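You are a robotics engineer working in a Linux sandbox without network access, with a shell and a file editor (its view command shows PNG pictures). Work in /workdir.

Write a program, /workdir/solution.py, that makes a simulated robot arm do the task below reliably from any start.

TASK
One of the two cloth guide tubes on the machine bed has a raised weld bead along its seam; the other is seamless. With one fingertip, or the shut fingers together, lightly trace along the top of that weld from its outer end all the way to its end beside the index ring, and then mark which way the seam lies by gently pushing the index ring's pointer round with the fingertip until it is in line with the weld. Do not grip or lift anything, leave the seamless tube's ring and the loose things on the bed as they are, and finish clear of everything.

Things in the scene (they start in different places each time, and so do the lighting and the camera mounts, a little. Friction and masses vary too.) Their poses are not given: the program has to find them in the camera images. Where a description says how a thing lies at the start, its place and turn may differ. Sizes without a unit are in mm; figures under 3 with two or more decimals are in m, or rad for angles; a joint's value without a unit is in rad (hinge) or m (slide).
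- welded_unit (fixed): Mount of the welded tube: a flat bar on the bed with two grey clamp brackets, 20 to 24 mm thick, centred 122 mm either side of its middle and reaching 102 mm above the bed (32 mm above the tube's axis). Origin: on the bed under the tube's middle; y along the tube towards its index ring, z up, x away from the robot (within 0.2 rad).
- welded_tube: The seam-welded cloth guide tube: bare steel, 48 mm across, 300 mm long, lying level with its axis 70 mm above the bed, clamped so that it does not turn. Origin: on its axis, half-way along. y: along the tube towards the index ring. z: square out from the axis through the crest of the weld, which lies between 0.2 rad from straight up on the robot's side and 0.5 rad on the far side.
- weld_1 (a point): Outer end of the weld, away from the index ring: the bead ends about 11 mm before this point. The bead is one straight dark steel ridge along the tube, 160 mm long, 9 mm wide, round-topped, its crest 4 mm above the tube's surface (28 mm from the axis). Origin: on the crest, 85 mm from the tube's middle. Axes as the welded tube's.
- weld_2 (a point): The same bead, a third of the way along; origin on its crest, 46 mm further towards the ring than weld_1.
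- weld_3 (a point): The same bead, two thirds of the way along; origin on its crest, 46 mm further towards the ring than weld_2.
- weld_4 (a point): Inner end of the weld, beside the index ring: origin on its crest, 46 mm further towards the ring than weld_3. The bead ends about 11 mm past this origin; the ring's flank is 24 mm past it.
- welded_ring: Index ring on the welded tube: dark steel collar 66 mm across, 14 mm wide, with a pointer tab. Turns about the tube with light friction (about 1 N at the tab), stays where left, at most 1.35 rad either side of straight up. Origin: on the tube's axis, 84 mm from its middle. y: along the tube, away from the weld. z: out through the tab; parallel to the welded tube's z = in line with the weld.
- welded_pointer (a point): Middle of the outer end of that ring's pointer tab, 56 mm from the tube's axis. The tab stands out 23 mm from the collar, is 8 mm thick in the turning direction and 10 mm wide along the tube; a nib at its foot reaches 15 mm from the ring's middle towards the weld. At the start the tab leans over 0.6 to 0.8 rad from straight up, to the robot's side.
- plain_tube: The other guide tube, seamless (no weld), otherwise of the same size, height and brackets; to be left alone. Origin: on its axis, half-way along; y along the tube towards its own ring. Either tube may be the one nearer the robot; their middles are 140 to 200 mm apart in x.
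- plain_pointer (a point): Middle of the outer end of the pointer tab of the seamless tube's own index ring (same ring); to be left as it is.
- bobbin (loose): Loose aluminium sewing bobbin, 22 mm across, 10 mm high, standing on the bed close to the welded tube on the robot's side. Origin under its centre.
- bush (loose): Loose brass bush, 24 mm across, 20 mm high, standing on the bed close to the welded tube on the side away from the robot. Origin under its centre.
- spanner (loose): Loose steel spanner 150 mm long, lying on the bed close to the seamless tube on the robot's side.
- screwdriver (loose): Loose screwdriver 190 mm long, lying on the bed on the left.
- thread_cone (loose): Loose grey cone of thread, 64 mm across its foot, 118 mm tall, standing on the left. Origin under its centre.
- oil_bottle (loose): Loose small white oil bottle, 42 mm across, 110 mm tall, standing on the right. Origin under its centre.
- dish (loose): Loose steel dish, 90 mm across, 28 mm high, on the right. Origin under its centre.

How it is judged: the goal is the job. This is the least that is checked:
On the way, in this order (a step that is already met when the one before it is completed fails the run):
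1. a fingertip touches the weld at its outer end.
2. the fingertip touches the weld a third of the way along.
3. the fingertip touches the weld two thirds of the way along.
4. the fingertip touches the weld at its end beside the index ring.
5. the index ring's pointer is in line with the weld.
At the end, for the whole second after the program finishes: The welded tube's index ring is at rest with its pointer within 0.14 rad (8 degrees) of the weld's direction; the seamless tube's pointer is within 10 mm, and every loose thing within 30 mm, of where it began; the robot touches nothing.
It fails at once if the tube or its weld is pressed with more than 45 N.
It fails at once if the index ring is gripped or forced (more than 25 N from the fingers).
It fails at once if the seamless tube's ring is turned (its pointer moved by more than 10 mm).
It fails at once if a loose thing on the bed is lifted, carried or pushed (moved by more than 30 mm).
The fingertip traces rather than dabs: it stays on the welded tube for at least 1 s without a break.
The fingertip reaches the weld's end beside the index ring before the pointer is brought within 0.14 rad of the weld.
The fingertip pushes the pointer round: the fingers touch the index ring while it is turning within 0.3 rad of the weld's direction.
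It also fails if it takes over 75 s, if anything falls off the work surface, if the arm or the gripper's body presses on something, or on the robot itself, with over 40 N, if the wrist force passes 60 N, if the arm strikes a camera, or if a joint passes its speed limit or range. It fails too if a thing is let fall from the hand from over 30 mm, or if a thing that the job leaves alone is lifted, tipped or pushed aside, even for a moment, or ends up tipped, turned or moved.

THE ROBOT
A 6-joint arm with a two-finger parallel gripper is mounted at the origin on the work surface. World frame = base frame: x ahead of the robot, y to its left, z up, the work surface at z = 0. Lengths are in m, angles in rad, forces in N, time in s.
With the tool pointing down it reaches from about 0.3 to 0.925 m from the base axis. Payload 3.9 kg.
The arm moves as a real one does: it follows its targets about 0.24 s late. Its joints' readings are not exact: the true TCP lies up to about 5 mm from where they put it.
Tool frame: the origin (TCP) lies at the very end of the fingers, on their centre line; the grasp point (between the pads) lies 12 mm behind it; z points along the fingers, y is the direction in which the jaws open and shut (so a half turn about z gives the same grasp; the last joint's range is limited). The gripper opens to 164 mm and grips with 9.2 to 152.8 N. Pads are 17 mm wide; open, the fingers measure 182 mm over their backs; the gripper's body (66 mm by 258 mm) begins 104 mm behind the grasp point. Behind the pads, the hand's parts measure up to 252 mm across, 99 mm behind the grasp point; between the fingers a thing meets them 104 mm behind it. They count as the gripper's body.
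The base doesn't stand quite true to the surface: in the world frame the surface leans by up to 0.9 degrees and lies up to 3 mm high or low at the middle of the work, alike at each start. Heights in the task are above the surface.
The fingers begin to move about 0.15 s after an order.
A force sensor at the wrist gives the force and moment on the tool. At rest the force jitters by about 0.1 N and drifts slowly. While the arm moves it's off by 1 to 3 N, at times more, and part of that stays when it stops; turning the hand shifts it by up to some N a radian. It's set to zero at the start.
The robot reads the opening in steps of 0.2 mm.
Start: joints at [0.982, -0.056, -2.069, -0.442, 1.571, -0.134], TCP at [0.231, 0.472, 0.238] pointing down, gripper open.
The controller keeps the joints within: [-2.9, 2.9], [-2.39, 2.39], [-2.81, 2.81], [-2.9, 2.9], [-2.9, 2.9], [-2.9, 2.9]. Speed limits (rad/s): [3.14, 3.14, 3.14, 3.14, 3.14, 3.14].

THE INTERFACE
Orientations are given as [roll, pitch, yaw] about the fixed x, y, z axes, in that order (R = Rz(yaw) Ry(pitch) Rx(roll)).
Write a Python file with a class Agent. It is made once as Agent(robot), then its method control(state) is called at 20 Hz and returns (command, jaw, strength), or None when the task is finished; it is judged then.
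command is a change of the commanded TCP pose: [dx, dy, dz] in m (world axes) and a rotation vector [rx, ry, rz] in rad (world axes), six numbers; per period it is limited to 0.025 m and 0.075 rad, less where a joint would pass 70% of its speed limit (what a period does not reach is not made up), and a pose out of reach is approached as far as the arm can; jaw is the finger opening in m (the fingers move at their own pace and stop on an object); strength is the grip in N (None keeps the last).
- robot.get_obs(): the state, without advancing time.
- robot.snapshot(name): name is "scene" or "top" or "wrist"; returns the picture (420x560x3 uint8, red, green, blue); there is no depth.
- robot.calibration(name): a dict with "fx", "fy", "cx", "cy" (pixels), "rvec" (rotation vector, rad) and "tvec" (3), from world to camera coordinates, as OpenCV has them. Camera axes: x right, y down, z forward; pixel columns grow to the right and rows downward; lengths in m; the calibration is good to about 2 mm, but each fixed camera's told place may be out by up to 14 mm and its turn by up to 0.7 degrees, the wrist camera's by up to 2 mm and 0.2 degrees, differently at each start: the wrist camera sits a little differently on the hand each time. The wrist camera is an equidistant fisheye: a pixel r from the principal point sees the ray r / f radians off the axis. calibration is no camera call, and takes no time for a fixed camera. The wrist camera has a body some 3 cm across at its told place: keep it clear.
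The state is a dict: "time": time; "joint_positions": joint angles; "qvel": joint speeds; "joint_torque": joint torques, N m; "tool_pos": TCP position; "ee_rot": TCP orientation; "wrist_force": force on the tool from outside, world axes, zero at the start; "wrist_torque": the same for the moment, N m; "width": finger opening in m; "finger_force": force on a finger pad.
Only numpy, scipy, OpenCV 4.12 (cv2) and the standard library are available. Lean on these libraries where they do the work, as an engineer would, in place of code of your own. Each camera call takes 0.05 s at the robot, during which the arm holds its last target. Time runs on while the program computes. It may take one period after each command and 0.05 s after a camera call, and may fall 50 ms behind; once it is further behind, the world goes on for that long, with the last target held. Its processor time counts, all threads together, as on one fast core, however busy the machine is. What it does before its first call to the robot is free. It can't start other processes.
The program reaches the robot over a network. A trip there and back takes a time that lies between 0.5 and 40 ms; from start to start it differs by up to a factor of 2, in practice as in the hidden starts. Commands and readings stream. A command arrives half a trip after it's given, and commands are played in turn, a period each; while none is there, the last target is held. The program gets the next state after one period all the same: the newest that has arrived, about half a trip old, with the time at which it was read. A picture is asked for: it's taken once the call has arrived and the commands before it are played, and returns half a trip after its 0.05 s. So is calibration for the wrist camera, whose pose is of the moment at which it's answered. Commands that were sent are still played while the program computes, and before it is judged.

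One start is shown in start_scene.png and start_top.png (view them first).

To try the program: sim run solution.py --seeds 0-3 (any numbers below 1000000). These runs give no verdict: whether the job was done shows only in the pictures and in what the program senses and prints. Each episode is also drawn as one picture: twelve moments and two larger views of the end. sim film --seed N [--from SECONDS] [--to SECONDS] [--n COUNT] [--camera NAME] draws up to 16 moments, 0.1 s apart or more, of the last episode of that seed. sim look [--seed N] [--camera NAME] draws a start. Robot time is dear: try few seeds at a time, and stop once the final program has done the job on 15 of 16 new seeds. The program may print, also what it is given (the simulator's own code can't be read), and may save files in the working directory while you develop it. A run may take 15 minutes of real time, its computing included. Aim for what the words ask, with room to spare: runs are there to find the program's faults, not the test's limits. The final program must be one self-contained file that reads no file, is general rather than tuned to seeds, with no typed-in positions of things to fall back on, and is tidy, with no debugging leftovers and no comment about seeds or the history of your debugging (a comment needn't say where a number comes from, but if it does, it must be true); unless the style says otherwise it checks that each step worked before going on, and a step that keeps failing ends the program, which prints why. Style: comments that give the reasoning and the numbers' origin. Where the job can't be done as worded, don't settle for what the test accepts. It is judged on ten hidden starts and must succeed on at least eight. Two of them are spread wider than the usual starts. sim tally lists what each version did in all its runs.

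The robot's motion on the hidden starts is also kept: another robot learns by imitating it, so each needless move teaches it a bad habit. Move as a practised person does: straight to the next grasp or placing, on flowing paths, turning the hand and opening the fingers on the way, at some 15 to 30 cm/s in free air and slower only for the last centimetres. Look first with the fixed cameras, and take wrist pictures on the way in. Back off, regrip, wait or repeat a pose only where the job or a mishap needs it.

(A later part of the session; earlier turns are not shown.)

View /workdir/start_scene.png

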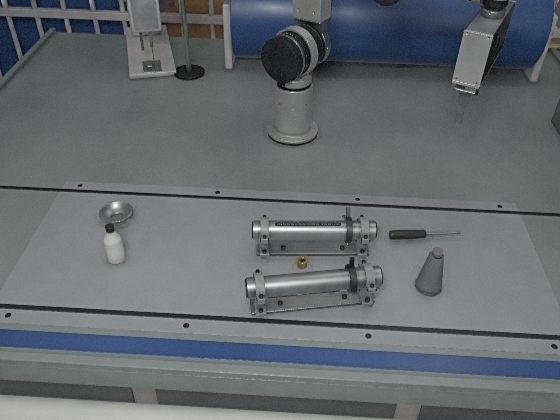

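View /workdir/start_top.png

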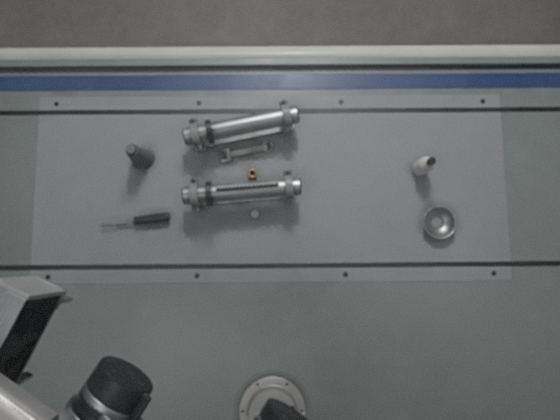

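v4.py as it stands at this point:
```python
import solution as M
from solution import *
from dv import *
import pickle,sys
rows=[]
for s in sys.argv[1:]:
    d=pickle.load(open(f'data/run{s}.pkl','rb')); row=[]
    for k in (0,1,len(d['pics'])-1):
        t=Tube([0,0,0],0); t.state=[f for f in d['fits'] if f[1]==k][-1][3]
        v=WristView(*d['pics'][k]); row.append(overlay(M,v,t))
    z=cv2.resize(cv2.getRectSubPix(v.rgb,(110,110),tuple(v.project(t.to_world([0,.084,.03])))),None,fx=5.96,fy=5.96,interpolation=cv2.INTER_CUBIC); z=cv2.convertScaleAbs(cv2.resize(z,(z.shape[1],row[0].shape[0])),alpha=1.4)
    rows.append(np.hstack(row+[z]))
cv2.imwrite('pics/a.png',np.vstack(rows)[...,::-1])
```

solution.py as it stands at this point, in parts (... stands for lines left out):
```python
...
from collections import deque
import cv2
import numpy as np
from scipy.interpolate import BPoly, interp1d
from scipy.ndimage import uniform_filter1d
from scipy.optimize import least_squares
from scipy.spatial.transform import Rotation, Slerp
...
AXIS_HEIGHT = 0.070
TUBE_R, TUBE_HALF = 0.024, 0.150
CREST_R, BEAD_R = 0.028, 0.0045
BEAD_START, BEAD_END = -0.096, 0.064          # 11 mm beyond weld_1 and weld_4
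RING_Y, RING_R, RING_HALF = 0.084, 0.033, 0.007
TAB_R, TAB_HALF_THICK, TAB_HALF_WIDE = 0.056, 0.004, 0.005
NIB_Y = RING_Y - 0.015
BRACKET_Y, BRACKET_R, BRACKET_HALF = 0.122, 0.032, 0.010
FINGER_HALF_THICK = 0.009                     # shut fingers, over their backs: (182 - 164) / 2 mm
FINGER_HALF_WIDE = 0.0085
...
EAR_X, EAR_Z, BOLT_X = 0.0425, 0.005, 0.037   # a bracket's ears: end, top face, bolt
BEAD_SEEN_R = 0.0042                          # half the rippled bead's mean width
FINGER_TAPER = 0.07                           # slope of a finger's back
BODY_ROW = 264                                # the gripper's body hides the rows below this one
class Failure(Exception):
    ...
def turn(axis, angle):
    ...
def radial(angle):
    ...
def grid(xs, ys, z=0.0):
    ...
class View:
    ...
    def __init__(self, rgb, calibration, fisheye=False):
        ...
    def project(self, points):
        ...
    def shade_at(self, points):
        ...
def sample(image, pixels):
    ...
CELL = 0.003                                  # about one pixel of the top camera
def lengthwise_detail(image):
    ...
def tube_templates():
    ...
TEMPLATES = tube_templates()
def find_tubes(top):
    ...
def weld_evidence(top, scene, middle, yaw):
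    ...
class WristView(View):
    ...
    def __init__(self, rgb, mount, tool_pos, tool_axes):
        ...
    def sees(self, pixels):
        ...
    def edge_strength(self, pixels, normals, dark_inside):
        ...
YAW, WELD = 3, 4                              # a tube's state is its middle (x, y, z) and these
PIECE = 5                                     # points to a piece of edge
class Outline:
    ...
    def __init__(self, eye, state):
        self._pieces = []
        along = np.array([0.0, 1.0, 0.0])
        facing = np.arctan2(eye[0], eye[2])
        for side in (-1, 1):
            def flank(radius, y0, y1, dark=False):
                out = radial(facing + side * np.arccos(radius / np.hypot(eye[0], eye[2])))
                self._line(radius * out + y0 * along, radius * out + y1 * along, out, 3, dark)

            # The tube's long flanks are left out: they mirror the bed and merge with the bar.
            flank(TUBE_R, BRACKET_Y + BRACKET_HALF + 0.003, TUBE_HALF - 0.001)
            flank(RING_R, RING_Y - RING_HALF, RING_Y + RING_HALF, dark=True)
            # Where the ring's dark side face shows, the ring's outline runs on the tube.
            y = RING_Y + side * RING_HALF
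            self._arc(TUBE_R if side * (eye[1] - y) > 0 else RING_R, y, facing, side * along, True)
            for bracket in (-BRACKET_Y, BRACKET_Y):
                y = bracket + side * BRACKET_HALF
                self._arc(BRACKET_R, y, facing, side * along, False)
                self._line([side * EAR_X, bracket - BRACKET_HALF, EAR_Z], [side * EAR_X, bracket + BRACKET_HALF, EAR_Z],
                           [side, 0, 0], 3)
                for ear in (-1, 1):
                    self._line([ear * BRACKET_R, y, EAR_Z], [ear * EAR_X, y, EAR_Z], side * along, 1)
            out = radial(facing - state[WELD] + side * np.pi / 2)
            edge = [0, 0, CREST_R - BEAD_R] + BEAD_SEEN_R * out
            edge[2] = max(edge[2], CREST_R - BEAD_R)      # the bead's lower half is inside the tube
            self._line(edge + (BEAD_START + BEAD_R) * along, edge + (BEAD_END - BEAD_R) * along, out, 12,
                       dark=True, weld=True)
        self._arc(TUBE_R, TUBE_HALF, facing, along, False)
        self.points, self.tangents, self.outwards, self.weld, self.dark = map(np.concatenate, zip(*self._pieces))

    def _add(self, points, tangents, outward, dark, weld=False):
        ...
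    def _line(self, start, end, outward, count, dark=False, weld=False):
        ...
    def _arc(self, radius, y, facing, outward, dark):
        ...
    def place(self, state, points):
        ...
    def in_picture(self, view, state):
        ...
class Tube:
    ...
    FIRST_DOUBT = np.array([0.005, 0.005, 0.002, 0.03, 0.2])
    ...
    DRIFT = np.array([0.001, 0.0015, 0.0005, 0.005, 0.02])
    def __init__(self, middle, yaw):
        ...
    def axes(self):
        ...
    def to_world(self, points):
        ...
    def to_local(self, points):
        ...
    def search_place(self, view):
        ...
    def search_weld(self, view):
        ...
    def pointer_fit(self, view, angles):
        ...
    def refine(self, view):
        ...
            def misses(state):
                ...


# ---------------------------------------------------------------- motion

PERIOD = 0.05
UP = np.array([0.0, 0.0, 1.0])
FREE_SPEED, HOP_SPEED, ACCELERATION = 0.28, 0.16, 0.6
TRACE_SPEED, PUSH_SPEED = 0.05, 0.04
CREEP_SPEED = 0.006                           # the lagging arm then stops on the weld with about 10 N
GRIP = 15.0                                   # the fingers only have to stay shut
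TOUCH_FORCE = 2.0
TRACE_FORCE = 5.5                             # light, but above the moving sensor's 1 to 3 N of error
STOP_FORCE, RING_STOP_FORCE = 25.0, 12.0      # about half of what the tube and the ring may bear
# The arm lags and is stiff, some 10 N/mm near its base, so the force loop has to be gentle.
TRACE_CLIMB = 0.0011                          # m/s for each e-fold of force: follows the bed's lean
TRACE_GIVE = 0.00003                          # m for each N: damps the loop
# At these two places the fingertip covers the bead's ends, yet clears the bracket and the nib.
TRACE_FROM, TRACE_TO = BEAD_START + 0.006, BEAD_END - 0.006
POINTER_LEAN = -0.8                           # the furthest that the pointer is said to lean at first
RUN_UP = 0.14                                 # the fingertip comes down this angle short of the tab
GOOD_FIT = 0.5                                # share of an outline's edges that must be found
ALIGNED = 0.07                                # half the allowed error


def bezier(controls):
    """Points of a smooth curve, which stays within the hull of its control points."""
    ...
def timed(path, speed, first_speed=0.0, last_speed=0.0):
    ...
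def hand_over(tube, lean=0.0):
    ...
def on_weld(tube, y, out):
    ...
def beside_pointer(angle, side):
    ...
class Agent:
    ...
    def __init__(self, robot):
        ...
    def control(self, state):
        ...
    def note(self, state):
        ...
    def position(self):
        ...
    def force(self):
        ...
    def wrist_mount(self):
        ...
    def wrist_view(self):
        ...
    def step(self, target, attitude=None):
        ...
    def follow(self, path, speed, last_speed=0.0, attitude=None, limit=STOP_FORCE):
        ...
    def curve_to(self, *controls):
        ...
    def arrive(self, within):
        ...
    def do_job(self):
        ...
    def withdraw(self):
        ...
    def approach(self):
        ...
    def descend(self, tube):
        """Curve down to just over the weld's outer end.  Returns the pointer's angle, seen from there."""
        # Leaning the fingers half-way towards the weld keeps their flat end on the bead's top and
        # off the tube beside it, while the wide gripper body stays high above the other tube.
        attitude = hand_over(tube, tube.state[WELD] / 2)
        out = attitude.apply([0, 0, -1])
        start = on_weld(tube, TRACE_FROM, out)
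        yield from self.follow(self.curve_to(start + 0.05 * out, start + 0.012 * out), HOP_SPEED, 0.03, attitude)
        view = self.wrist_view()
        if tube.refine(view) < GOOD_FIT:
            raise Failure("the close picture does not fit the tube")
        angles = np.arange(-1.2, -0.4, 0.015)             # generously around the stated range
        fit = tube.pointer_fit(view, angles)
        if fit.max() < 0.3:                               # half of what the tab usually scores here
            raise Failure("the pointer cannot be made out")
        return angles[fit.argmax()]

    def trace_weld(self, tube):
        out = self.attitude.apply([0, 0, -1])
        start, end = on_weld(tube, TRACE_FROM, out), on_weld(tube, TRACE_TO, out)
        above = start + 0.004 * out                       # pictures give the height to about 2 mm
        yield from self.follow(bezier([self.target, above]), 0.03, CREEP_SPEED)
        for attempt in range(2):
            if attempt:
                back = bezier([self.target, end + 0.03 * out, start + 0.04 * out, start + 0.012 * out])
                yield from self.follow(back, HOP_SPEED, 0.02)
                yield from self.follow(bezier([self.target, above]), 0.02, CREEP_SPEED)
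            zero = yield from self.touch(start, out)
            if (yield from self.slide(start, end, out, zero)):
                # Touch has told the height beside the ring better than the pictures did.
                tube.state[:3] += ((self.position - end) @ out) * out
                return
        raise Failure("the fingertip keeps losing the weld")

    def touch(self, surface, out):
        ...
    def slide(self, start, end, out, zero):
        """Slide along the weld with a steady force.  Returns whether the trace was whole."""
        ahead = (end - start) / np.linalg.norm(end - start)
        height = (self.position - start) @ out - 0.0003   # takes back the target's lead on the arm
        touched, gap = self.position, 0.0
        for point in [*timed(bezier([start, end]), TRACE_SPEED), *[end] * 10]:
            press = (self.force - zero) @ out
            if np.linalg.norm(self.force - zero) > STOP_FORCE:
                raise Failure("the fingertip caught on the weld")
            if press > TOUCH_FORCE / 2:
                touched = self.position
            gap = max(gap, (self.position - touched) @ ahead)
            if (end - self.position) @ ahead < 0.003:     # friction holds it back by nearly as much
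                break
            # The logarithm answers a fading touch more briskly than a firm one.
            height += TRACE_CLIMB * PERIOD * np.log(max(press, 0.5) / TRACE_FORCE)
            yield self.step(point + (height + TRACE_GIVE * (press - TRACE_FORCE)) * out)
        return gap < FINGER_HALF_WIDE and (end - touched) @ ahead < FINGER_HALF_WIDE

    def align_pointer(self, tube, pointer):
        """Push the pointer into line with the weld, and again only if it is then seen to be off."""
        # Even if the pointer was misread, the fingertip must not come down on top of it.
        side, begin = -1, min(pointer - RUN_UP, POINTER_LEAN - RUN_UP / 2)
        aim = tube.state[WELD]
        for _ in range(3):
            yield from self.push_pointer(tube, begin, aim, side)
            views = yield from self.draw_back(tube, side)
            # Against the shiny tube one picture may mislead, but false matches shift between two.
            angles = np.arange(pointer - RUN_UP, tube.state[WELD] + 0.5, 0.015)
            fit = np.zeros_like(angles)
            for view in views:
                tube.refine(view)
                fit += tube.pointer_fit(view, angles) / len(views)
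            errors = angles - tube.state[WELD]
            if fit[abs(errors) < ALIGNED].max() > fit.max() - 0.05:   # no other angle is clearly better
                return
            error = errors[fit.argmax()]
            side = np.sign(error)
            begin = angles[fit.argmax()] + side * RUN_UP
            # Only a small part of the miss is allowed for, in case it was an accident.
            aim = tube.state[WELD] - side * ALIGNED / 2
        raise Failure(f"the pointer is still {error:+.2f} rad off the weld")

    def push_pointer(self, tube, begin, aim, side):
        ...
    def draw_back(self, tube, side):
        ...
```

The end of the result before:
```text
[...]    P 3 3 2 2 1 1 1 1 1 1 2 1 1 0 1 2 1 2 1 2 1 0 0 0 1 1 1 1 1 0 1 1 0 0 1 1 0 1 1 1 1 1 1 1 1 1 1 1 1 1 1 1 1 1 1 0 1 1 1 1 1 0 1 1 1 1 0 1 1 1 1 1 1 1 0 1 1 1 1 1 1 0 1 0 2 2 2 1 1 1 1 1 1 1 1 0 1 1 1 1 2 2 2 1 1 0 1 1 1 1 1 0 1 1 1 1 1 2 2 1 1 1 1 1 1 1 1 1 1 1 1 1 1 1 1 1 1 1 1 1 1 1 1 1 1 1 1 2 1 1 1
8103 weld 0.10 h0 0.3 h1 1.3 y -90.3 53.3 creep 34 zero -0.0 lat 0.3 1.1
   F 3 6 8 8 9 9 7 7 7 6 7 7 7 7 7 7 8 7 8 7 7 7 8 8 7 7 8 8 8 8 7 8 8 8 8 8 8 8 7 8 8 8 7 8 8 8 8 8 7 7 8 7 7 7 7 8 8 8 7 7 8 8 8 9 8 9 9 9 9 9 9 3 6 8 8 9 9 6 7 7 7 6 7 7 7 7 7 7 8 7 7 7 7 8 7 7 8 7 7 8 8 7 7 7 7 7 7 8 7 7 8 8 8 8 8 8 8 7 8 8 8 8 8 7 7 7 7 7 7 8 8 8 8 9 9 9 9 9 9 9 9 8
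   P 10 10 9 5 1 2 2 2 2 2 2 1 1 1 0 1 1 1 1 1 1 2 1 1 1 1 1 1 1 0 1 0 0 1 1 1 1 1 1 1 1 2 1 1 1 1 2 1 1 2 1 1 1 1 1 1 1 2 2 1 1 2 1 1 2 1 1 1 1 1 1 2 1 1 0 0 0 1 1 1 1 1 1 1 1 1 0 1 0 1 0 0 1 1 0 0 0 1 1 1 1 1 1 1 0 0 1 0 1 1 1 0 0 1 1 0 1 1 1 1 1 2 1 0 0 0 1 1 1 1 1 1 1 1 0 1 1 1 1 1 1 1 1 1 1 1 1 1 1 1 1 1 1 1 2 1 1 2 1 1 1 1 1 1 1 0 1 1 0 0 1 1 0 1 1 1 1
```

```bash
cd /workdir; python3 - <<'E'
def rep(a,b):
    global s
    assert a in s,a
    s=s.replace(a,b)
s=open('motion.py').read()
rep("= 0.05, 0.04","= 0.045, 0.04"); rep("TRACE_FORCE = 5.5","TRACE_FORCE = 5.0"); rep("TRACE_CLIMB = 0.0011","TRACE_CLIMB = 0.0012")
rep("25.0, 12.0      # about half of what the tube and the ring may bear","32.0, 12.0      # the tube may bear 45 N, the ring 25 N")
rep("        return angles[fit.argmax()]\n","        return angles[fit > fit.max() - 0.08].min()       # in doubt, the one that leaves more room\n")
rep("RUN_UP = 0.14 ","RUN_UP = 0.13 ")
rep("""            if fit[abs(errors) < ALIGNED].max() > fit.max() - 0.05:   # no other angle is clearly better
                return
""","""            in_line = abs(errors) < ALIGNED
            if fit.max() < 0.15:
                raise Failure("the pointer cannot be made out after the push")
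            if fit[in_line].max() > fit.max() - 0.05:     # no other angle is clearly better
                print(f"Pointer in line: {errors[in_line][fit[in_line].argmax()]:+.2f} rad from the weld, "
                      f"which lies at {tube.state[WELD]:+.2f} rad.")
                return
""")
rep("""            side = np.sign(error)
""","""            print(f"Pointer {error:+.2f} rad off the weld.")
            side = np.sign(error)
""")
rep('f"the pointer is still {error:+.2f} rad off the weld"','"the pointer will not come into line"')
rep("""        touched, gap = self.position, 0.0
""","""        touched, gap, presses = self.position, 0.0, []
""")
rep("""            if np.linalg.norm(self.force - zero) > STOP_FORCE:""","""            presses.append(press)
            if np.linalg.norm(self.force - zero) > STOP_FORCE:""")
rep("""        return gap < FINGER_HALF_WIDE""","""        print(f"Traced {1000 * (touched - start) @ ahead:.0f} mm with {min(presses):.1f} to {max(presses):.1f} N "
              f"(mean {np.mean(presses):.1f}); longest gap {1000 * gap:.0f} mm.")
        # The fingertip's own length bridges a short gap.
        return gap < FINGER_HALF_WIDE""")
rep("pictures give the height to about 2 mm","pictures give the height to within this")
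open('motion.py','w').write(s)
s=open('vision.py').read()
rep('''            def flank(radius, y0, y1, dark=False):
                out = radial(facing + side * np.arccos(radius / np.hypot(eye[0], eye[2])))
                self._line(radius * out + y0 * along, radius * out + y1 * along, out, 3, dark)

            # The tube's long flanks are left out: they mirror the bed and merge with the bar.
            flank(TUBE_R, BRACKET_Y + BRACKET_HALF + 0.003, TUBE_HALF - 0.001)
            flank(RING_R, RING_Y - RING_HALF, RING_Y + RING_HALF, dark=True)
''','''            # Flanks of the tube's end stub and of the ring.  Those of the tube's long middle are
            # left out: they mirror the bed and merge with the bar below.
            for radius, y0, y1, dark in ((TUBE_R, BRACKET_Y + BRACKET_HALF + 0.003, TUBE_HALF - 0.001, False),
                                         (RING_R, RING_Y - RING_HALF, RING_Y + RING_HALF, True)):
                out = radial(facing + side * np.arccos(radius / np.hypot(eye[0], eye[2])))
                self._line(radius * out + y0 * along, radius * out + y1 * along, out, 3, dark)
''')
rep("            for bracket in (-BRACKET_Y, BRACKET_Y):\n","            # Each bracket is a round cap with a flat ear on either side.\n            for bracket in (-BRACKET_Y, BRACKET_Y):\n")
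open('vision.py','w').write(s)
E
cat vision.py motion.py > solution.py; python3 -c "import solution"; awk 'length>120' solution.py; cat solution.py
```

```text
"""Trace the weld on a cloth guide tube, then push the index ring's pointer into line with it.

The fixed cameras tell roughly where the welded tube is.  Wrist pictures taken on the way in fix
its pose and the angles of the weld and the pointer, by fitting an outline model to their edges.
The wrist camera shares the fingertip's joint-reading error, so that error drops out.  The shut
fingers find the weld's height by touch, slide along it under force control, hop over to the
pointer and push it round, and a last picture checks the result.

Units are m, rad, N and s.  The "tube frame" has its origin on the axis at the tube's middle, y
towards the ring, x away from the robot and z up.  Angles about the tube are counted from
straight up, positive away from the robot.
"""
from collections import deque

import cv2
import numpy as np
from scipy.interpolate import BPoly, interp1d
from scipy.ndimage import uniform_filter1d
from scipy.optimize import least_squares
from scipy.spatial.transform import Rotation, Slerp

# Sizes from the task's description.
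AXIS_HEIGHT = 0.070
TUBE_R, TUBE_HALF = 0.024, 0.150
CREST_R, BEAD_R = 0.028, 0.0045
BEAD_START, BEAD_END = -0.096, 0.064          # 11 mm beyond weld_1 and weld_4
RING_Y, RING_R, RING_HALF = 0.084, 0.033, 0.007
TAB_R, TAB_HALF_THICK, TAB_HALF_WIDE = 0.056, 0.004, 0.005
NIB_Y = RING_Y - 0.015
BRACKET_Y, BRACKET_R, BRACKET_HALF = 0.122, 0.032, 0.010
FINGER_HALF_THICK = 0.009                     # shut fingers, over their backs: (182 - 164) / 2 mm
FINGER_HALF_WIDE = 0.0085

# Sizes measured in wrist pictures.
EAR_X, EAR_Z, BOLT_X = 0.0425, 0.005, 0.037   # a bracket's ears: end, top face, bolt
BEAD_SEEN_R = 0.0042                          # half the rippled bead's mean width
FINGER_TAPER = 0.07                           # slope of a finger's back
BODY_ROW = 264                                # the gripper's body hides the rows below this one


class Failure(Exception):
    """A step did not work and cannot be put right."""


def turn(axis, angle):
    return Rotation.from_euler(axis, angle).as_matrix()


def radial(angle):
    """Unit vector out from the tube's axis."""
    return np.array([np.sin(angle), 0.0, np.cos(angle)])


def grid(xs, ys, z=0.0):
    x, y = np.meshgrid(xs, ys, indexing="ij")
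    return np.stack([x, y, np.full_like(x, z)], axis=-1)


class View:
    """A picture with the pose and the lens of the camera that took it."""

    def __init__(self, rgb, calibration, fisheye=False):
        self.rgb = rgb
        # Log brightness makes contrast independent of the light; the offset calms dark noise.
        self.shade = np.log(cv2.cvtColor(rgb, cv2.COLOR_RGB2GRAY).astype(np.float32) + 10)
        self.axes = Rotation.from_rotvec(calibration["rvec"]).as_matrix().T
        self.eye = -self.axes @ calibration["tvec"]
        self.focal = np.array([calibration["fx"], calibration["fy"]])
        self.centre = np.array([calibration["cx"], calibration["cy"]])
        self.fisheye = fisheye

    def project(self, points):
        ray = (points - self.eye) @ self.axes
        if not self.fisheye:
            return ray[..., :2] / ray[..., 2:] * self.focal + self.centre
        off_axis = np.hypot(ray[..., :1], ray[..., 1:2]) + 1e-12
        return ray[..., :2] * (np.arctan2(off_axis, ray[..., 2:]) / off_axis) * self.focal + self.centre

    def shade_at(self, points):
        return sample(self.shade, self.project(points))


def sample(image, pixels):
    return cv2.remap(image, pixels.astype(np.float32), None, cv2.INTER_LINEAR,
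                     borderMode=cv2.BORDER_REPLICATE)


# ---------------------------------------------------------------- fixed cameras: which tube, where

CELL = 0.003                                  # about one pixel of the top camera


def lengthwise_detail(image):
    """What changes along a tube.  The shading across it depends on the light and is dropped."""
    return cv2.GaussianBlur(image, (0, 0), 0.6) - cv2.GaussianBlur(image, (0, 0), sigmaX=3, sigmaY=0.6)


def tube_templates():
    """A tube from above, in rough log shades read off top pictures: one template for each end."""
    x, y, _ = np.moveaxis(grid(np.arange(-46, 47) * CELL / 3, np.arange(-169, 170) * CELL / 3), -1, 0)
    from_bracket = abs(abs(y) - BRACKET_Y)
    tube = (abs(x) < TUBE_R) & (abs(y) < TUBE_HALF)
    image = np.where(tube, 0.2 - 0.7 * (x / TUBE_R) ** 2, 0).astype(np.float32)
    image[tube & (abs(y) > TUBE_HALF - 0.004)] = -0.5                           # rims
    image[(abs(x) < BRACKET_R) & (from_bracket < BRACKET_HALF + 0.004)] = -0.3  # brackets' shadows
    image[(abs(x) < BRACKET_R) & (from_bracket < BRACKET_HALF)] = 0.0           # brackets
    image[np.hypot(abs(x) - BOLT_X, from_bracket) < 0.006] = -0.6               # bolts
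    image[(abs(x) < RING_R) & (abs(y - RING_Y) < RING_HALF)] = -0.8             # ring
    image = lengthwise_detail(cv2.resize(image, None, fx=1 / 3, fy=1 / 3, interpolation=cv2.INTER_AREA))
    ring_end = np.arange(image.shape[1]) > image.shape[1] // 2
    return [half / abs(half).sum() for half in (image * ring_end, image * ~ring_end)]


TEMPLATES = tube_templates()


def find_tubes(top):
    """Middle and yaw of the (at most two) tubes in the top picture, the best match first."""
    # The search covers the bed within the arm's reach, and well over the stated 0.2 rad of yaw.
    area = grid(np.arange(-0.36, 0.36, CELL), np.arange(-0.51, 0.51, CELL))
    rows, cols = np.array(TEMPLATES[0].shape) // 2
    matches = []
    for yaw in np.linspace(-0.4, 0.4, 17):
        points = area @ turn("z", yaw).T + [0.6, 0.0, AXIS_HEIGHT]
        # Saturating the contrast, and asking for both ends, keeps one strong blot from scoring.
        image = np.tanh(lengthwise_detail(top.shade_at(points + [0, 0, EAR_Z])) / 0.12)
        ends = [cv2.matchTemplate(image, half, cv2.TM_CCORR).clip(0) for half in TEMPLATES]
        score = np.sqrt(ends[0] * ends[1])
        # In sample pictures tubes scored 0.23 or more and everything else 0.16 or less.
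        for i, j in np.argwhere((score > 0.17) & (score == cv2.dilate(score, np.ones((15, 15))))):
            matches.append((score[i, j], points[i + rows, j + cols], yaw))
    tubes = []
    for _, middle, yaw in sorted(matches, key=lambda match: -match[0]):
        if all(abs((middle - other) @ turn("z", other_yaw)[:, 0]) > 2 * RING_R for other, other_yaw in tubes):
            tubes.append((middle, yaw))
    return tubes[:2]


def weld_evidence(top, scene, middle, yaw):
    """How much a tube looks like the welded one.  The wrist camera confirms the choice later."""
    # The scene camera resolves the bead's ripples, while a bare tube is smooth along its length.
    # The strip is wide because the two fixed cameras may disagree by some centimetres.
    strip = grid(np.arange(-0.05, 0.05, 0.0015), np.arange(BEAD_START - 0.03, BEAD_END + 0.03, 0.0015), TUBE_R)
    ripple = 0.0
    for skew in np.linspace(-0.04, 0.04, 5):
        image = scene.shade_at(strip @ turn("z", yaw + skew).T + middle)
        roughness = cv2.blur(abs(image - cv2.blur(image, (7, 1))), (9, 3))
        ripple = max(ripple, np.percentile(roughness, 45, axis=1).max())
    # The brass bush, the only yellow thing of its size, stands just beyond the welded tube.
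    beyond = grid(np.arange(0.04, 0.11, CELL), np.arange(-0.1, 0.1, CELL), 0.02 - AXIS_HEIGHT)
    colour = cv2.blur(sample(top.rgb, top.project(beyond @ turn("z", yaw).T + middle)).astype(np.float32), (7, 7))
    yellow = (colour[..., 0] - colour[..., 2]) / (colour[..., 0] + colour[..., 2] + 20)
    # Measured: ripple is 0.05 to 0.14 on a weld and mostly below 0.05 without one.
    return ripple + (0.05 if yellow.max() > 0.08 else 0.0)


# ---------------------------------------------------------------- wrist camera: the tube's pose

class WristView(View):
    """A wrist picture, with its edges and the part of it that the hand leaves free."""

    def __init__(self, rgb, mount, tool_pos, tool_axes):
        """mount is the camera's calibration, given in the tool frame instead of the world's."""
        super().__init__(rgb, mount, fisheye=True)
        self.free = np.zeros_like(self.shade)
        self.free[4:BODY_ROW, 4:-4] = 1
        # The fingers' outline, 4 mm too large to allow for the mount's error.
        fingers = np.array([[FINGER_HALF_WIDE + 0.004, side * (FINGER_HALF_THICK + 0.004 + FINGER_TAPER * up), -up]
                            for side, up in ((-1, 0.08), (-1, 0), (1, 0), (1, 0.08))])
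        cv2.fillConvexPoly(self.free, self.project(fingers).round().astype(np.int32), 0)
        self.axes, self.eye = tool_axes @ self.axes, tool_axes @ self.eye + tool_pos
        # Gradients are taken of the plain brightness: in the log, edges shift to their dark side.
        smooth = cv2.GaussianBlur(np.exp(self.shade), (0, 0), 0.7)
        scale = self.free / (8 * cv2.blur(smooth, (21, 21)))
        self.gradient = cv2.merge([cv2.Sobel(smooth, -1, dx, 1 - dx) * scale for dx in (1, 0)])

    def sees(self, pixels):
        return sample(self.free, pixels) > 0.99

    def edge_strength(self, pixels, normals, dark_inside):
        """0 to 1 for an edge across the normals.  It saturates, so that faint edges count too."""
        gradient = sample(self.gradient, pixels)
        across = gradient[..., 0] * normals[..., 0] + gradient[..., 1] * normals[..., 1]
        across = np.where(dark_inside, across.clip(0), abs(across))
        return across / (np.hypot(gradient[..., 0], gradient[..., 1]) + 0.05)


YAW, WELD = 3, 4                              # a tube's state is its middle (x, y, z) and these
PIECE = 5                                     # points to a piece of edge


class Outline:
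    """The edges of a tube that show from a given eye point (tube frame), as short pieces.

    Each point has a tangent, an outward direction, whether it is on the weld, and whether its
    part is darker than the surroundings.  The weld's points are stored as if it lay straight up.
    """

    def __init__(self, eye, state):
        self._pieces = []
        along = np.array([0.0, 1.0, 0.0])
        facing = np.arctan2(eye[0], eye[2])
        for side in (-1, 1):
            # Flanks of the tube's end stub and of the ring.  Those of the tube's long middle are
            # left out: they mirror the bed and merge with the bar below.
            for radius, y0, y1, dark in ((TUBE_R, BRACKET_Y + BRACKET_HALF + 0.003, TUBE_HALF - 0.001, False),
                                         (RING_R, RING_Y - RING_HALF, RING_Y + RING_HALF, True)):
                out = radial(facing + side * np.arccos(radius / np.hypot(eye[0], eye[2])))
                self._line(radius * out + y0 * along, radius * out + y1 * along, out, 3, dark)
            # Where the ring's dark side face shows, the ring's outline runs on the tube.
            y = RING_Y + side * RING_HALF
            self._arc(TUBE_R if side * (eye[1] - y) > 0 else RING_R, y, facing, side * along, True)
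            # Each bracket is a round cap with a flat ear on either side.
            for bracket in (-BRACKET_Y, BRACKET_Y):
                y = bracket + side * BRACKET_HALF
                self._arc(BRACKET_R, y, facing, side * along, False)
                self._line([side * EAR_X, bracket - BRACKET_HALF, EAR_Z], [side * EAR_X, bracket + BRACKET_HALF, EAR_Z],
                           [side, 0, 0], 3)
                for ear in (-1, 1):
                    self._line([ear * BRACKET_R, y, EAR_Z], [ear * EAR_X, y, EAR_Z], side * along, 1)
            out = radial(facing - state[WELD] + side * np.pi / 2)
            edge = [0, 0, CREST_R - BEAD_R] + BEAD_SEEN_R * out
            edge[2] = max(edge[2], CREST_R - BEAD_R)      # the bead's lower half is inside the tube
            self._line(edge + (BEAD_START + BEAD_R) * along, edge + (BEAD_END - BEAD_R) * along, out, 12,
                       dark=True, weld=True)
        self._arc(TUBE_R, TUBE_HALF, facing, along, False)
        self.points, self.tangents, self.outwards, self.weld, self.dark = map(np.concatenate, zip(*self._pieces))

    def _add(self, points, tangents, outward, dark, weld=False):
        ones = np.ones_like(points)
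        self._pieces.append((points, ones * tangents, ones * outward, [weld] * len(points), [dark] * len(points)))

    def _line(self, start, end, outward, count, dark=False, weld=False):
        span = np.subtract(end, start)
        share = (np.arange(count * PIECE)[:, None] + 0.5) / (count * PIECE)
        self._add(start + share * span, span / np.linalg.norm(span), outward, dark, weld)

    def _arc(self, radius, y, facing, outward, dark):
        angle = facing + np.linspace(-1.1, 1.1, 4 * PIECE)
        sin, cos, zero = np.sin(angle), np.cos(angle), np.zeros_like(angle)
        self._add(np.c_[radius * sin, zero + y, radius * cos], np.c_[cos, zero, -sin], outward, dark)

    def place(self, state, points):
        """World positions of the outline's points (or of points beside them) for a tube's state."""
        points = points.copy()
        points[self.weld] = points[self.weld] @ turn("y", state[WELD]).T
        return points @ turn("z", state[YAW]).T + state[:3]

    def in_picture(self, view, state):
        """Pixels of the points, and the edges' outward unit normals there."""
        pixels, ahead, outside = (view.project(self.place(state, self.points + 1e-4 * step))
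                                  for step in (0, self.tangents, self.outwards))
        normals = (ahead - pixels)[:, ::-1] * [1, -1]
        normals *= np.sign((normals * (outside - pixels)).sum(axis=1, keepdims=True))
        return pixels, normals / (np.linalg.norm(normals, axis=1, keepdims=True) + 1e-12)


class Tube:
    """What is known of the welded tube: a state and its covariance, improved by each picture."""

    # Doubt after the coarse search; the surface may be 3 mm and 0.9 degrees off, the arm 5 mm.
    FIRST_DOUBT = np.array([0.005, 0.005, 0.002, 0.03, 0.2])
    # Doubt added between pictures by the joints' errors and the pictures' timing.
    DRIFT = np.array([0.001, 0.0015, 0.0005, 0.005, 0.02])

    def __init__(self, middle, yaw):
        self.state = np.array([*middle, yaw, 0.0])
        self.covariance = np.diag(self.FIRST_DOUBT ** 2)

    @property
    def axes(self):
        return turn("z", self.state[YAW])

    def to_world(self, points):
        return np.asarray(points) @ self.axes.T + self.state[:3]

    def to_local(self, points):
        return (points - self.state[:3]) @ self.axes

    def search_place(self, view):
        """Slide the ring's end of the outline over the top camera's error: 14 mm and 0.7 degrees."""
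        outline = Outline(self.to_local(view.eye), self.state)
        keep = ~outline.weld & (outline.points[:, 1] > 0)
        keep[::2] = False                                 # half the points do, in half the time
        normals = outline.in_picture(view, self.state)[1][keep]
        steps = np.arange(-0.036, 0.037, 0.002)
        shifts = grid(steps, steps).reshape(-1, 1, 3)
< truncated lines 288-403 >
...he tab
GOOD_FIT = 0.5                                # share of an outline's edges that must be found
ALIGNED = 0.07                                # half the allowed error


def bezier(controls):
    """Points of a smooth curve, which stays within the hull of its control points."""
    return BPoly(np.array(controls)[:, None], [0, 1])(np.linspace(0, 1, 200))


def timed(path, speed, first_speed=0.0, last_speed=0.0):
    """One point of a path for each period, within the acceleration limit along it and in bends."""
    legs = np.diff(path, axis=0)
    lengths = np.linalg.norm(legs, axis=1) + 1e-9
    bend = np.linalg.norm(np.diff(legs / lengths[:, None], axis=0), axis=1) / lengths[1:]
    limit = np.r_[first_speed ** 2, np.minimum(speed ** 2, ACCELERATION / (bend + 1e-9)), last_speed ** 2]
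    distance = np.r_[0, lengths.cumsum()]
    speeds = np.sqrt((limit + 2 * ACCELERATION * abs(distance - distance[:, None])).min(axis=1))
    times = np.r_[0, (2 * lengths / (speeds[:-1] + speeds[1:])).cumsum()]
    count = max(round(times[-1] / PERIOD), 1)
    return interp1d(times, path, axis=0)(np.linspace(0, times[-1], count + 1)[1:])


def hand_over(tube, lean=0.0):
    """Fingers down, leaning about the tube's axis, with the wrist camera on the ring's side."""
    return Rotation.from_euler("ZY", [tube.state[YAW], lean]) * Rotation.from_euler("xyz", [np.pi, 0, np.pi / 2])


def on_weld(tube, y, out):
    """Where the fingertip is when its flat end, facing against out, rests on the round bead."""
    return tube.to_world((CREST_R - BEAD_R) * radial(tube.state[WELD]) + [0, y, 0]) + BEAD_R * out


def beside_pointer(angle, side):
    """Where the upright fingertip is (tube frame) when it meets the tab; side -1 is the robot's."""
    corner = TAB_R * radial(angle) + TAB_HALF_THICK * radial(angle + side * np.pi / 2)
    # The fingertip reaches 7 mm below the tab's corner, well off the collar.  Under an overhanging
    # tab it starts deeper and so rises faster than the corner: friction then helps, not wedges.
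    depth = 0.007 + 0.009 * np.clip(side * angle, 0, 0.9) ** 2
    # The finger's back meets the corner, or, once the tab leans away, its edge meets the face.
    reach = FINGER_HALF_THICK + depth * max(FINGER_TAPER, -side * np.tan(angle))
    return corner + [side * reach, RING_Y, -depth]


class Agent:
    """The job is one generator, which yields a command for each period."""

    def __init__(self, robot):
        cv2.setNumThreads(1)                  # the time of all threads counts
        self.robot = robot
        self.states = deque(maxlen=8)
        self.job = self.do_job()

    def control(self, state):
        self.note(state)
        return next(self.job, None)

    # -- sensing

    def note(self, state):
        if not self.states or state["time"] > self.states[-1]["time"]:
            self.states.append(state)

    @property
    def position(self):
        return np.array(self.states[-1]["tool_pos"])

    @property
    def force(self):
        return np.array(self.states[-1]["wrist_force"])

    def wrist_mount(self):
        """The wrist camera's calibration in the tool frame.  The arm has to be at rest."""
        calibration = self.robot.calibration("wrist")
        to_camera = Rotation.from_rotvec(calibration["rvec"])
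        return dict(calibration, rvec=(to_camera * self.attitude).as_rotvec(),
                    tvec=to_camera.apply(self.position) + calibration["tvec"])

    def wrist_view(self):
        """A picture on the move: the hand's pose is interpolated to the start of the camera call."""
        rgb = self.robot.snapshot("wrist")
        self.note(self.robot.get_obs())
        times, places, angles = ([state[key] for state in self.states] for key in ("time", "tool_pos", "ee_rot"))
        taken = times[-1] - PERIOD
        return WristView(rgb, self.mount, interp1d(times, places, axis=0)(taken),
                         Slerp(times, Rotation.from_euler("xyz", angles))(taken).as_matrix())

    # -- moving

    def step(self, target, attitude=None):
        """The command that takes the commanded pose to a new one."""
        attitude = self.attitude if attitude is None else attitude
        command = np.r_[target - self.target, (attitude * self.attitude.inv()).as_rotvec()]
        self.target, self.attitude, self.velocity = target, attitude, command[:3] / PERIOD
        return command, 0.0, GRIP

    def follow(self, path, speed, last_speed=0.0, attitude=None, limit=STOP_FORCE):
        """Follow a path from the present speed on, turning the hand on the way."""
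        points = timed(path, speed, np.linalg.norm(self.velocity), last_speed)
        turning = Slerp([0, 1], Rotation.concatenate([self.attitude, self.attitude if attitude is None else attitude]))
        for point, share in zip(points, np.linspace(0, 1, len(points) + 1)[1:]):
            yield self.step(point, turning(share ** 2 * (3 - 2 * share)))
            if np.linalg.norm(self.force) > limit:
                raise Failure("the hand ran into something")

    def curve_to(self, *controls):
        """A curve that carries on in the direction in which the hand is moving."""
        return bezier([self.target, self.target + 0.15 * self.velocity, *controls])

    def arrive(self, within):
        """Let the lagging arm catch up with its target."""
        for _ in range(20):
            if np.linalg.norm(self.position - self.target) < within:
                return
            yield self.step(self.target)

    # -- the job

    def do_job(self):
        self.target, self.velocity = self.position, np.zeros(3)
        self.attitude = Rotation.from_euler("xyz", self.states[-1]["ee_rot"])
        self.mount = self.wrist_mount()
        try:
            tube = yield from self.approach()
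            pointer = yield from self.descend(tube)
            yield from self.trace_weld(tube)
            yield from self.align_pointer(tube, pointer)
        except Failure as failure:
            print("Giving up:", failure)
            yield from self.withdraw()

    def withdraw(self):
        """Stop where the hand is, and rise until it is above everything on the bed."""
        stop = self.position
        while np.linalg.norm(stop - self.target) > 1e-6:
            yield self.step(self.target + (stop - self.target).clip(-0.014, 0.014))  # a period's limit
        self.velocity = np.zeros(3)
        rise = AXIS_HEIGHT + TAB_R + 0.04 - stop[2]
        if rise > 0.005:
            yield from self.follow(bezier([stop, stop + rise * UP]), HOP_SPEED, limit=np.inf)
        yield from self.arrive(0.005)

    def approach(self):
        """Fly in over the welded tube towards the weld's outer end, and locate it on the way."""
        top, scene = (View(self.robot.snapshot(name), self.robot.calibration(name)) for name in ("top", "scene"))
        tubes = [(weld_evidence(top, scene, *found), Tube(*found)) for found in find_tubes(top)]
        for evidence, tube in sorted(tubes, key=lambda pair: -pair[0]):
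            # The fingertip stays 40 mm or more above the tallest things.  It is some 45 mm behind
            # its target, so at the end of this leg the camera sees the ring and half of the weld.
            path = self.curve_to(*tube.to_world([[-0.01, 0.04, 0.145], [0.005, -0.058, 0.10]]))
            yield from self.follow(path, FREE_SPEED, 0.12, hand_over(tube))
            view = self.wrist_view()
            tube.search_place(view)
            # In sample pictures this sum was about 0.2 or more with a weld, and 0.1 without.
            if evidence + tube.search_weld(view) > 0.15 and tube.refine(view) > GOOD_FIT:
                return tube
        raise Failure("found no tube with a weld")

    def descend(self, tube):
        """Curve down to just over the weld's outer end.  Returns the pointer's angle, seen from there."""
        # Leaning the fingers half-way towards the weld keeps their flat end on the bead's top and
        # off the tube beside it, while the wide gripper body stays high above the other tube.
        attitude = hand_over(tube, tube.state[WELD] / 2)
        out = attitude.apply([0, 0, -1])
        start = on_weld(tube, TRACE_FROM, out)
        yield from self.follow(self.curve_to(start + 0.05 * out, start + 0.012 * out), HOP_SPEED, 0.03, attitude)
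        view = self.wrist_view()
        if tube.refine(view) < GOOD_FIT:
            raise Failure("the close picture does not fit the tube")
        angles = np.arange(-1.2, -0.4, 0.015)             # generously around the stated range
        fit = tube.pointer_fit(view, angles)
        if fit.max() < 0.3:                               # half of what the tab usually scores here
            raise Failure("the pointer cannot be made out")
        return angles[fit > fit.max() - 0.08].min()       # in doubt, the one that leaves more room

    def trace_weld(self, tube):
        out = self.attitude.apply([0, 0, -1])
        start, end = on_weld(tube, TRACE_FROM, out), on_weld(tube, TRACE_TO, out)
        above = start + 0.004 * out                       # pictures give the height to within this
        yield from self.follow(bezier([self.target, above]), 0.03, CREEP_SPEED)
        for attempt in range(2):
            if attempt:
                back = bezier([self.target, end + 0.03 * out, start + 0.04 * out, start + 0.012 * out])
                yield from self.follow(back, HOP_SPEED, 0.02)
                yield from self.follow(bezier([self.target, above]), 0.02, CREEP_SPEED)
            zero = yield from self.touch(start, out)
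            if (yield from self.slide(start, end, out, zero)):
                # Touch has told the height beside the ring better than the pictures did.
                tube.state[:3] += ((self.position - end) @ out) * out
                return
        raise Failure("the fingertip keeps losing the weld")

    def touch(self, surface, out):
        """Creep down until the weld is felt.  Returns what the force sensor read just before."""
        while True:
            zero = np.median([state["wrist_force"] for state in self.states], axis=0)
            if (self.force - zero) @ out > TOUCH_FORCE:
                return zero
            if (self.target - surface) @ out < -0.01:
                raise Failure("the weld is not where it was seen")
            yield self.step(self.target - CREEP_SPEED * PERIOD * out)

    def slide(self, start, end, out, zero):
        """Slide along the weld with a steady force.  Returns whether the trace was whole."""
        ahead = (end - start) / np.linalg.norm(end - start)
        height = (self.position - start) @ out - 0.0003   # takes back the target's lead on the arm
        touched, gap, presses = self.position, 0.0, []
        for point in [*timed(bezier([start, end]), TRACE_SPEED), *[end] * 10]:
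            press = (self.force - zero) @ out
            presses.append(press)
            if np.linalg.norm(self.force - zero) > STOP_FORCE:
                raise Failure("the fingertip caught on the weld")
            if press > TOUCH_FORCE / 2:
                touched = self.position
            gap = max(gap, (self.position - touched) @ ahead)
            if (end - self.position) @ ahead < 0.003:     # friction holds it back by nearly as much
                break
            # The logarithm answers a fading touch more briskly than a firm one.
            height += TRACE_CLIMB * PERIOD * np.log(max(press, 0.5) / TRACE_FORCE)
            yield self.step(point + (height + TRACE_GIVE * (press - TRACE_FORCE)) * out)
        print(f"Traced {1000 * (touched - start) @ ahead:.0f} mm with {min(presses):.1f} to {max(presses):.1f} N "
              f"(mean {np.mean(presses):.1f}); longest gap {1000 * gap:.0f} mm.")
        # The fingertip's own length bridges a short gap.
        return gap < FINGER_HALF_WIDE and (end - touched) @ ahead < FINGER_HALF_WIDE

    def align_pointer(self, tube, pointer):
        """Push the pointer into line with the weld, and again only if it is then seen to be off."""
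        # Even if the pointer was misread, the fingertip must not come down on top of it.
        side, begin = -1, min(pointer - RUN_UP, POINTER_LEAN - RUN_UP / 2)
        aim = tube.state[WELD]
        for _ in range(3):
            yield from self.push_pointer(tube, begin, aim, side)
            views = yield from self.draw_back(tube, side)
            # Against the shiny tube one picture may mislead, but false matches shift between two.
            angles = np.arange(pointer - RUN_UP, tube.state[WELD] + 0.5, 0.015)
            fit = np.zeros_like(angles)
            for view in views:
                tube.refine(view)
                fit += tube.pointer_fit(view, angles) / len(views)
            errors = angles - tube.state[WELD]
            in_line = abs(errors) < ALIGNED
            if fit.max() < 0.15:
                raise Failure("the pointer cannot be made out after the push")
            if fit[in_line].max() > fit.max() - 0.05:     # no other angle is clearly better
                print(f"Pointer in line: {errors[in_line][fit[in_line].argmax()]:+.2f} rad from the weld, "
                      f"which lies at {tube.state[WELD]:+.2f} rad.")
                return
            error = errors[fit.argmax()]
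            print(f"Pointer {error:+.2f} rad off the weld.")
            side = np.sign(error)
            begin = angles[fit.argmax()] + side * RUN_UP
            # Only a small part of the miss is allowed for, in case it was an accident.
            aim = tube.state[WELD] - side * ALIGNED / 2
        raise Failure("the pointer will not come into line")

    def push_pointer(self, tube, begin, aim, side):
        """Hop to one side of the tab, and sweep round from one angle to the other."""
        arc = np.array([beside_pointer(angle, side) for angle in np.linspace(begin, aim, 100)])
        here = tube.to_local(self.target)
        over = max(TAB_R + 0.025, here[2])
        # The last stretch is upright and long, as the lagging arm cuts corners.
        hop = bezier([here, [*here[:2], over], [arc[0, 0], here[1], over], [*arc[0, :2], over], arc[0]])
        yield from self.follow(tube.to_world(hop), HOP_SPEED, attitude=hand_over(tube))
        yield from self.follow(tube.to_world(arc), PUSH_SPEED, limit=RING_STOP_FORCE)
        yield from self.arrive(0.001)

    def draw_back(self, tube, side):
        """Rise clear of everything, towards the robot.  Returns two pictures taken on the way."""
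        here = tube.to_local(self.target)
        # The fingertip leaves sideways, so as not to drag the tab along.
        away = bezier(here + [[0, 0, 0], [side * 0.015, 0, 0.005], [side * 0.02, 0, 0.045], [-0.06, 0, 0.06]])
        yield from self.follow(tube.to_world(away), HOP_SPEED, HOP_SPEED)
        first = self.wrist_view()
        yield from self.follow(self.curve_to(tube.to_world(here + [-0.125, 0, 0.075])), HOP_SPEED)
        yield from self.arrive(0.01)
        return first, self.wrist_view()
```

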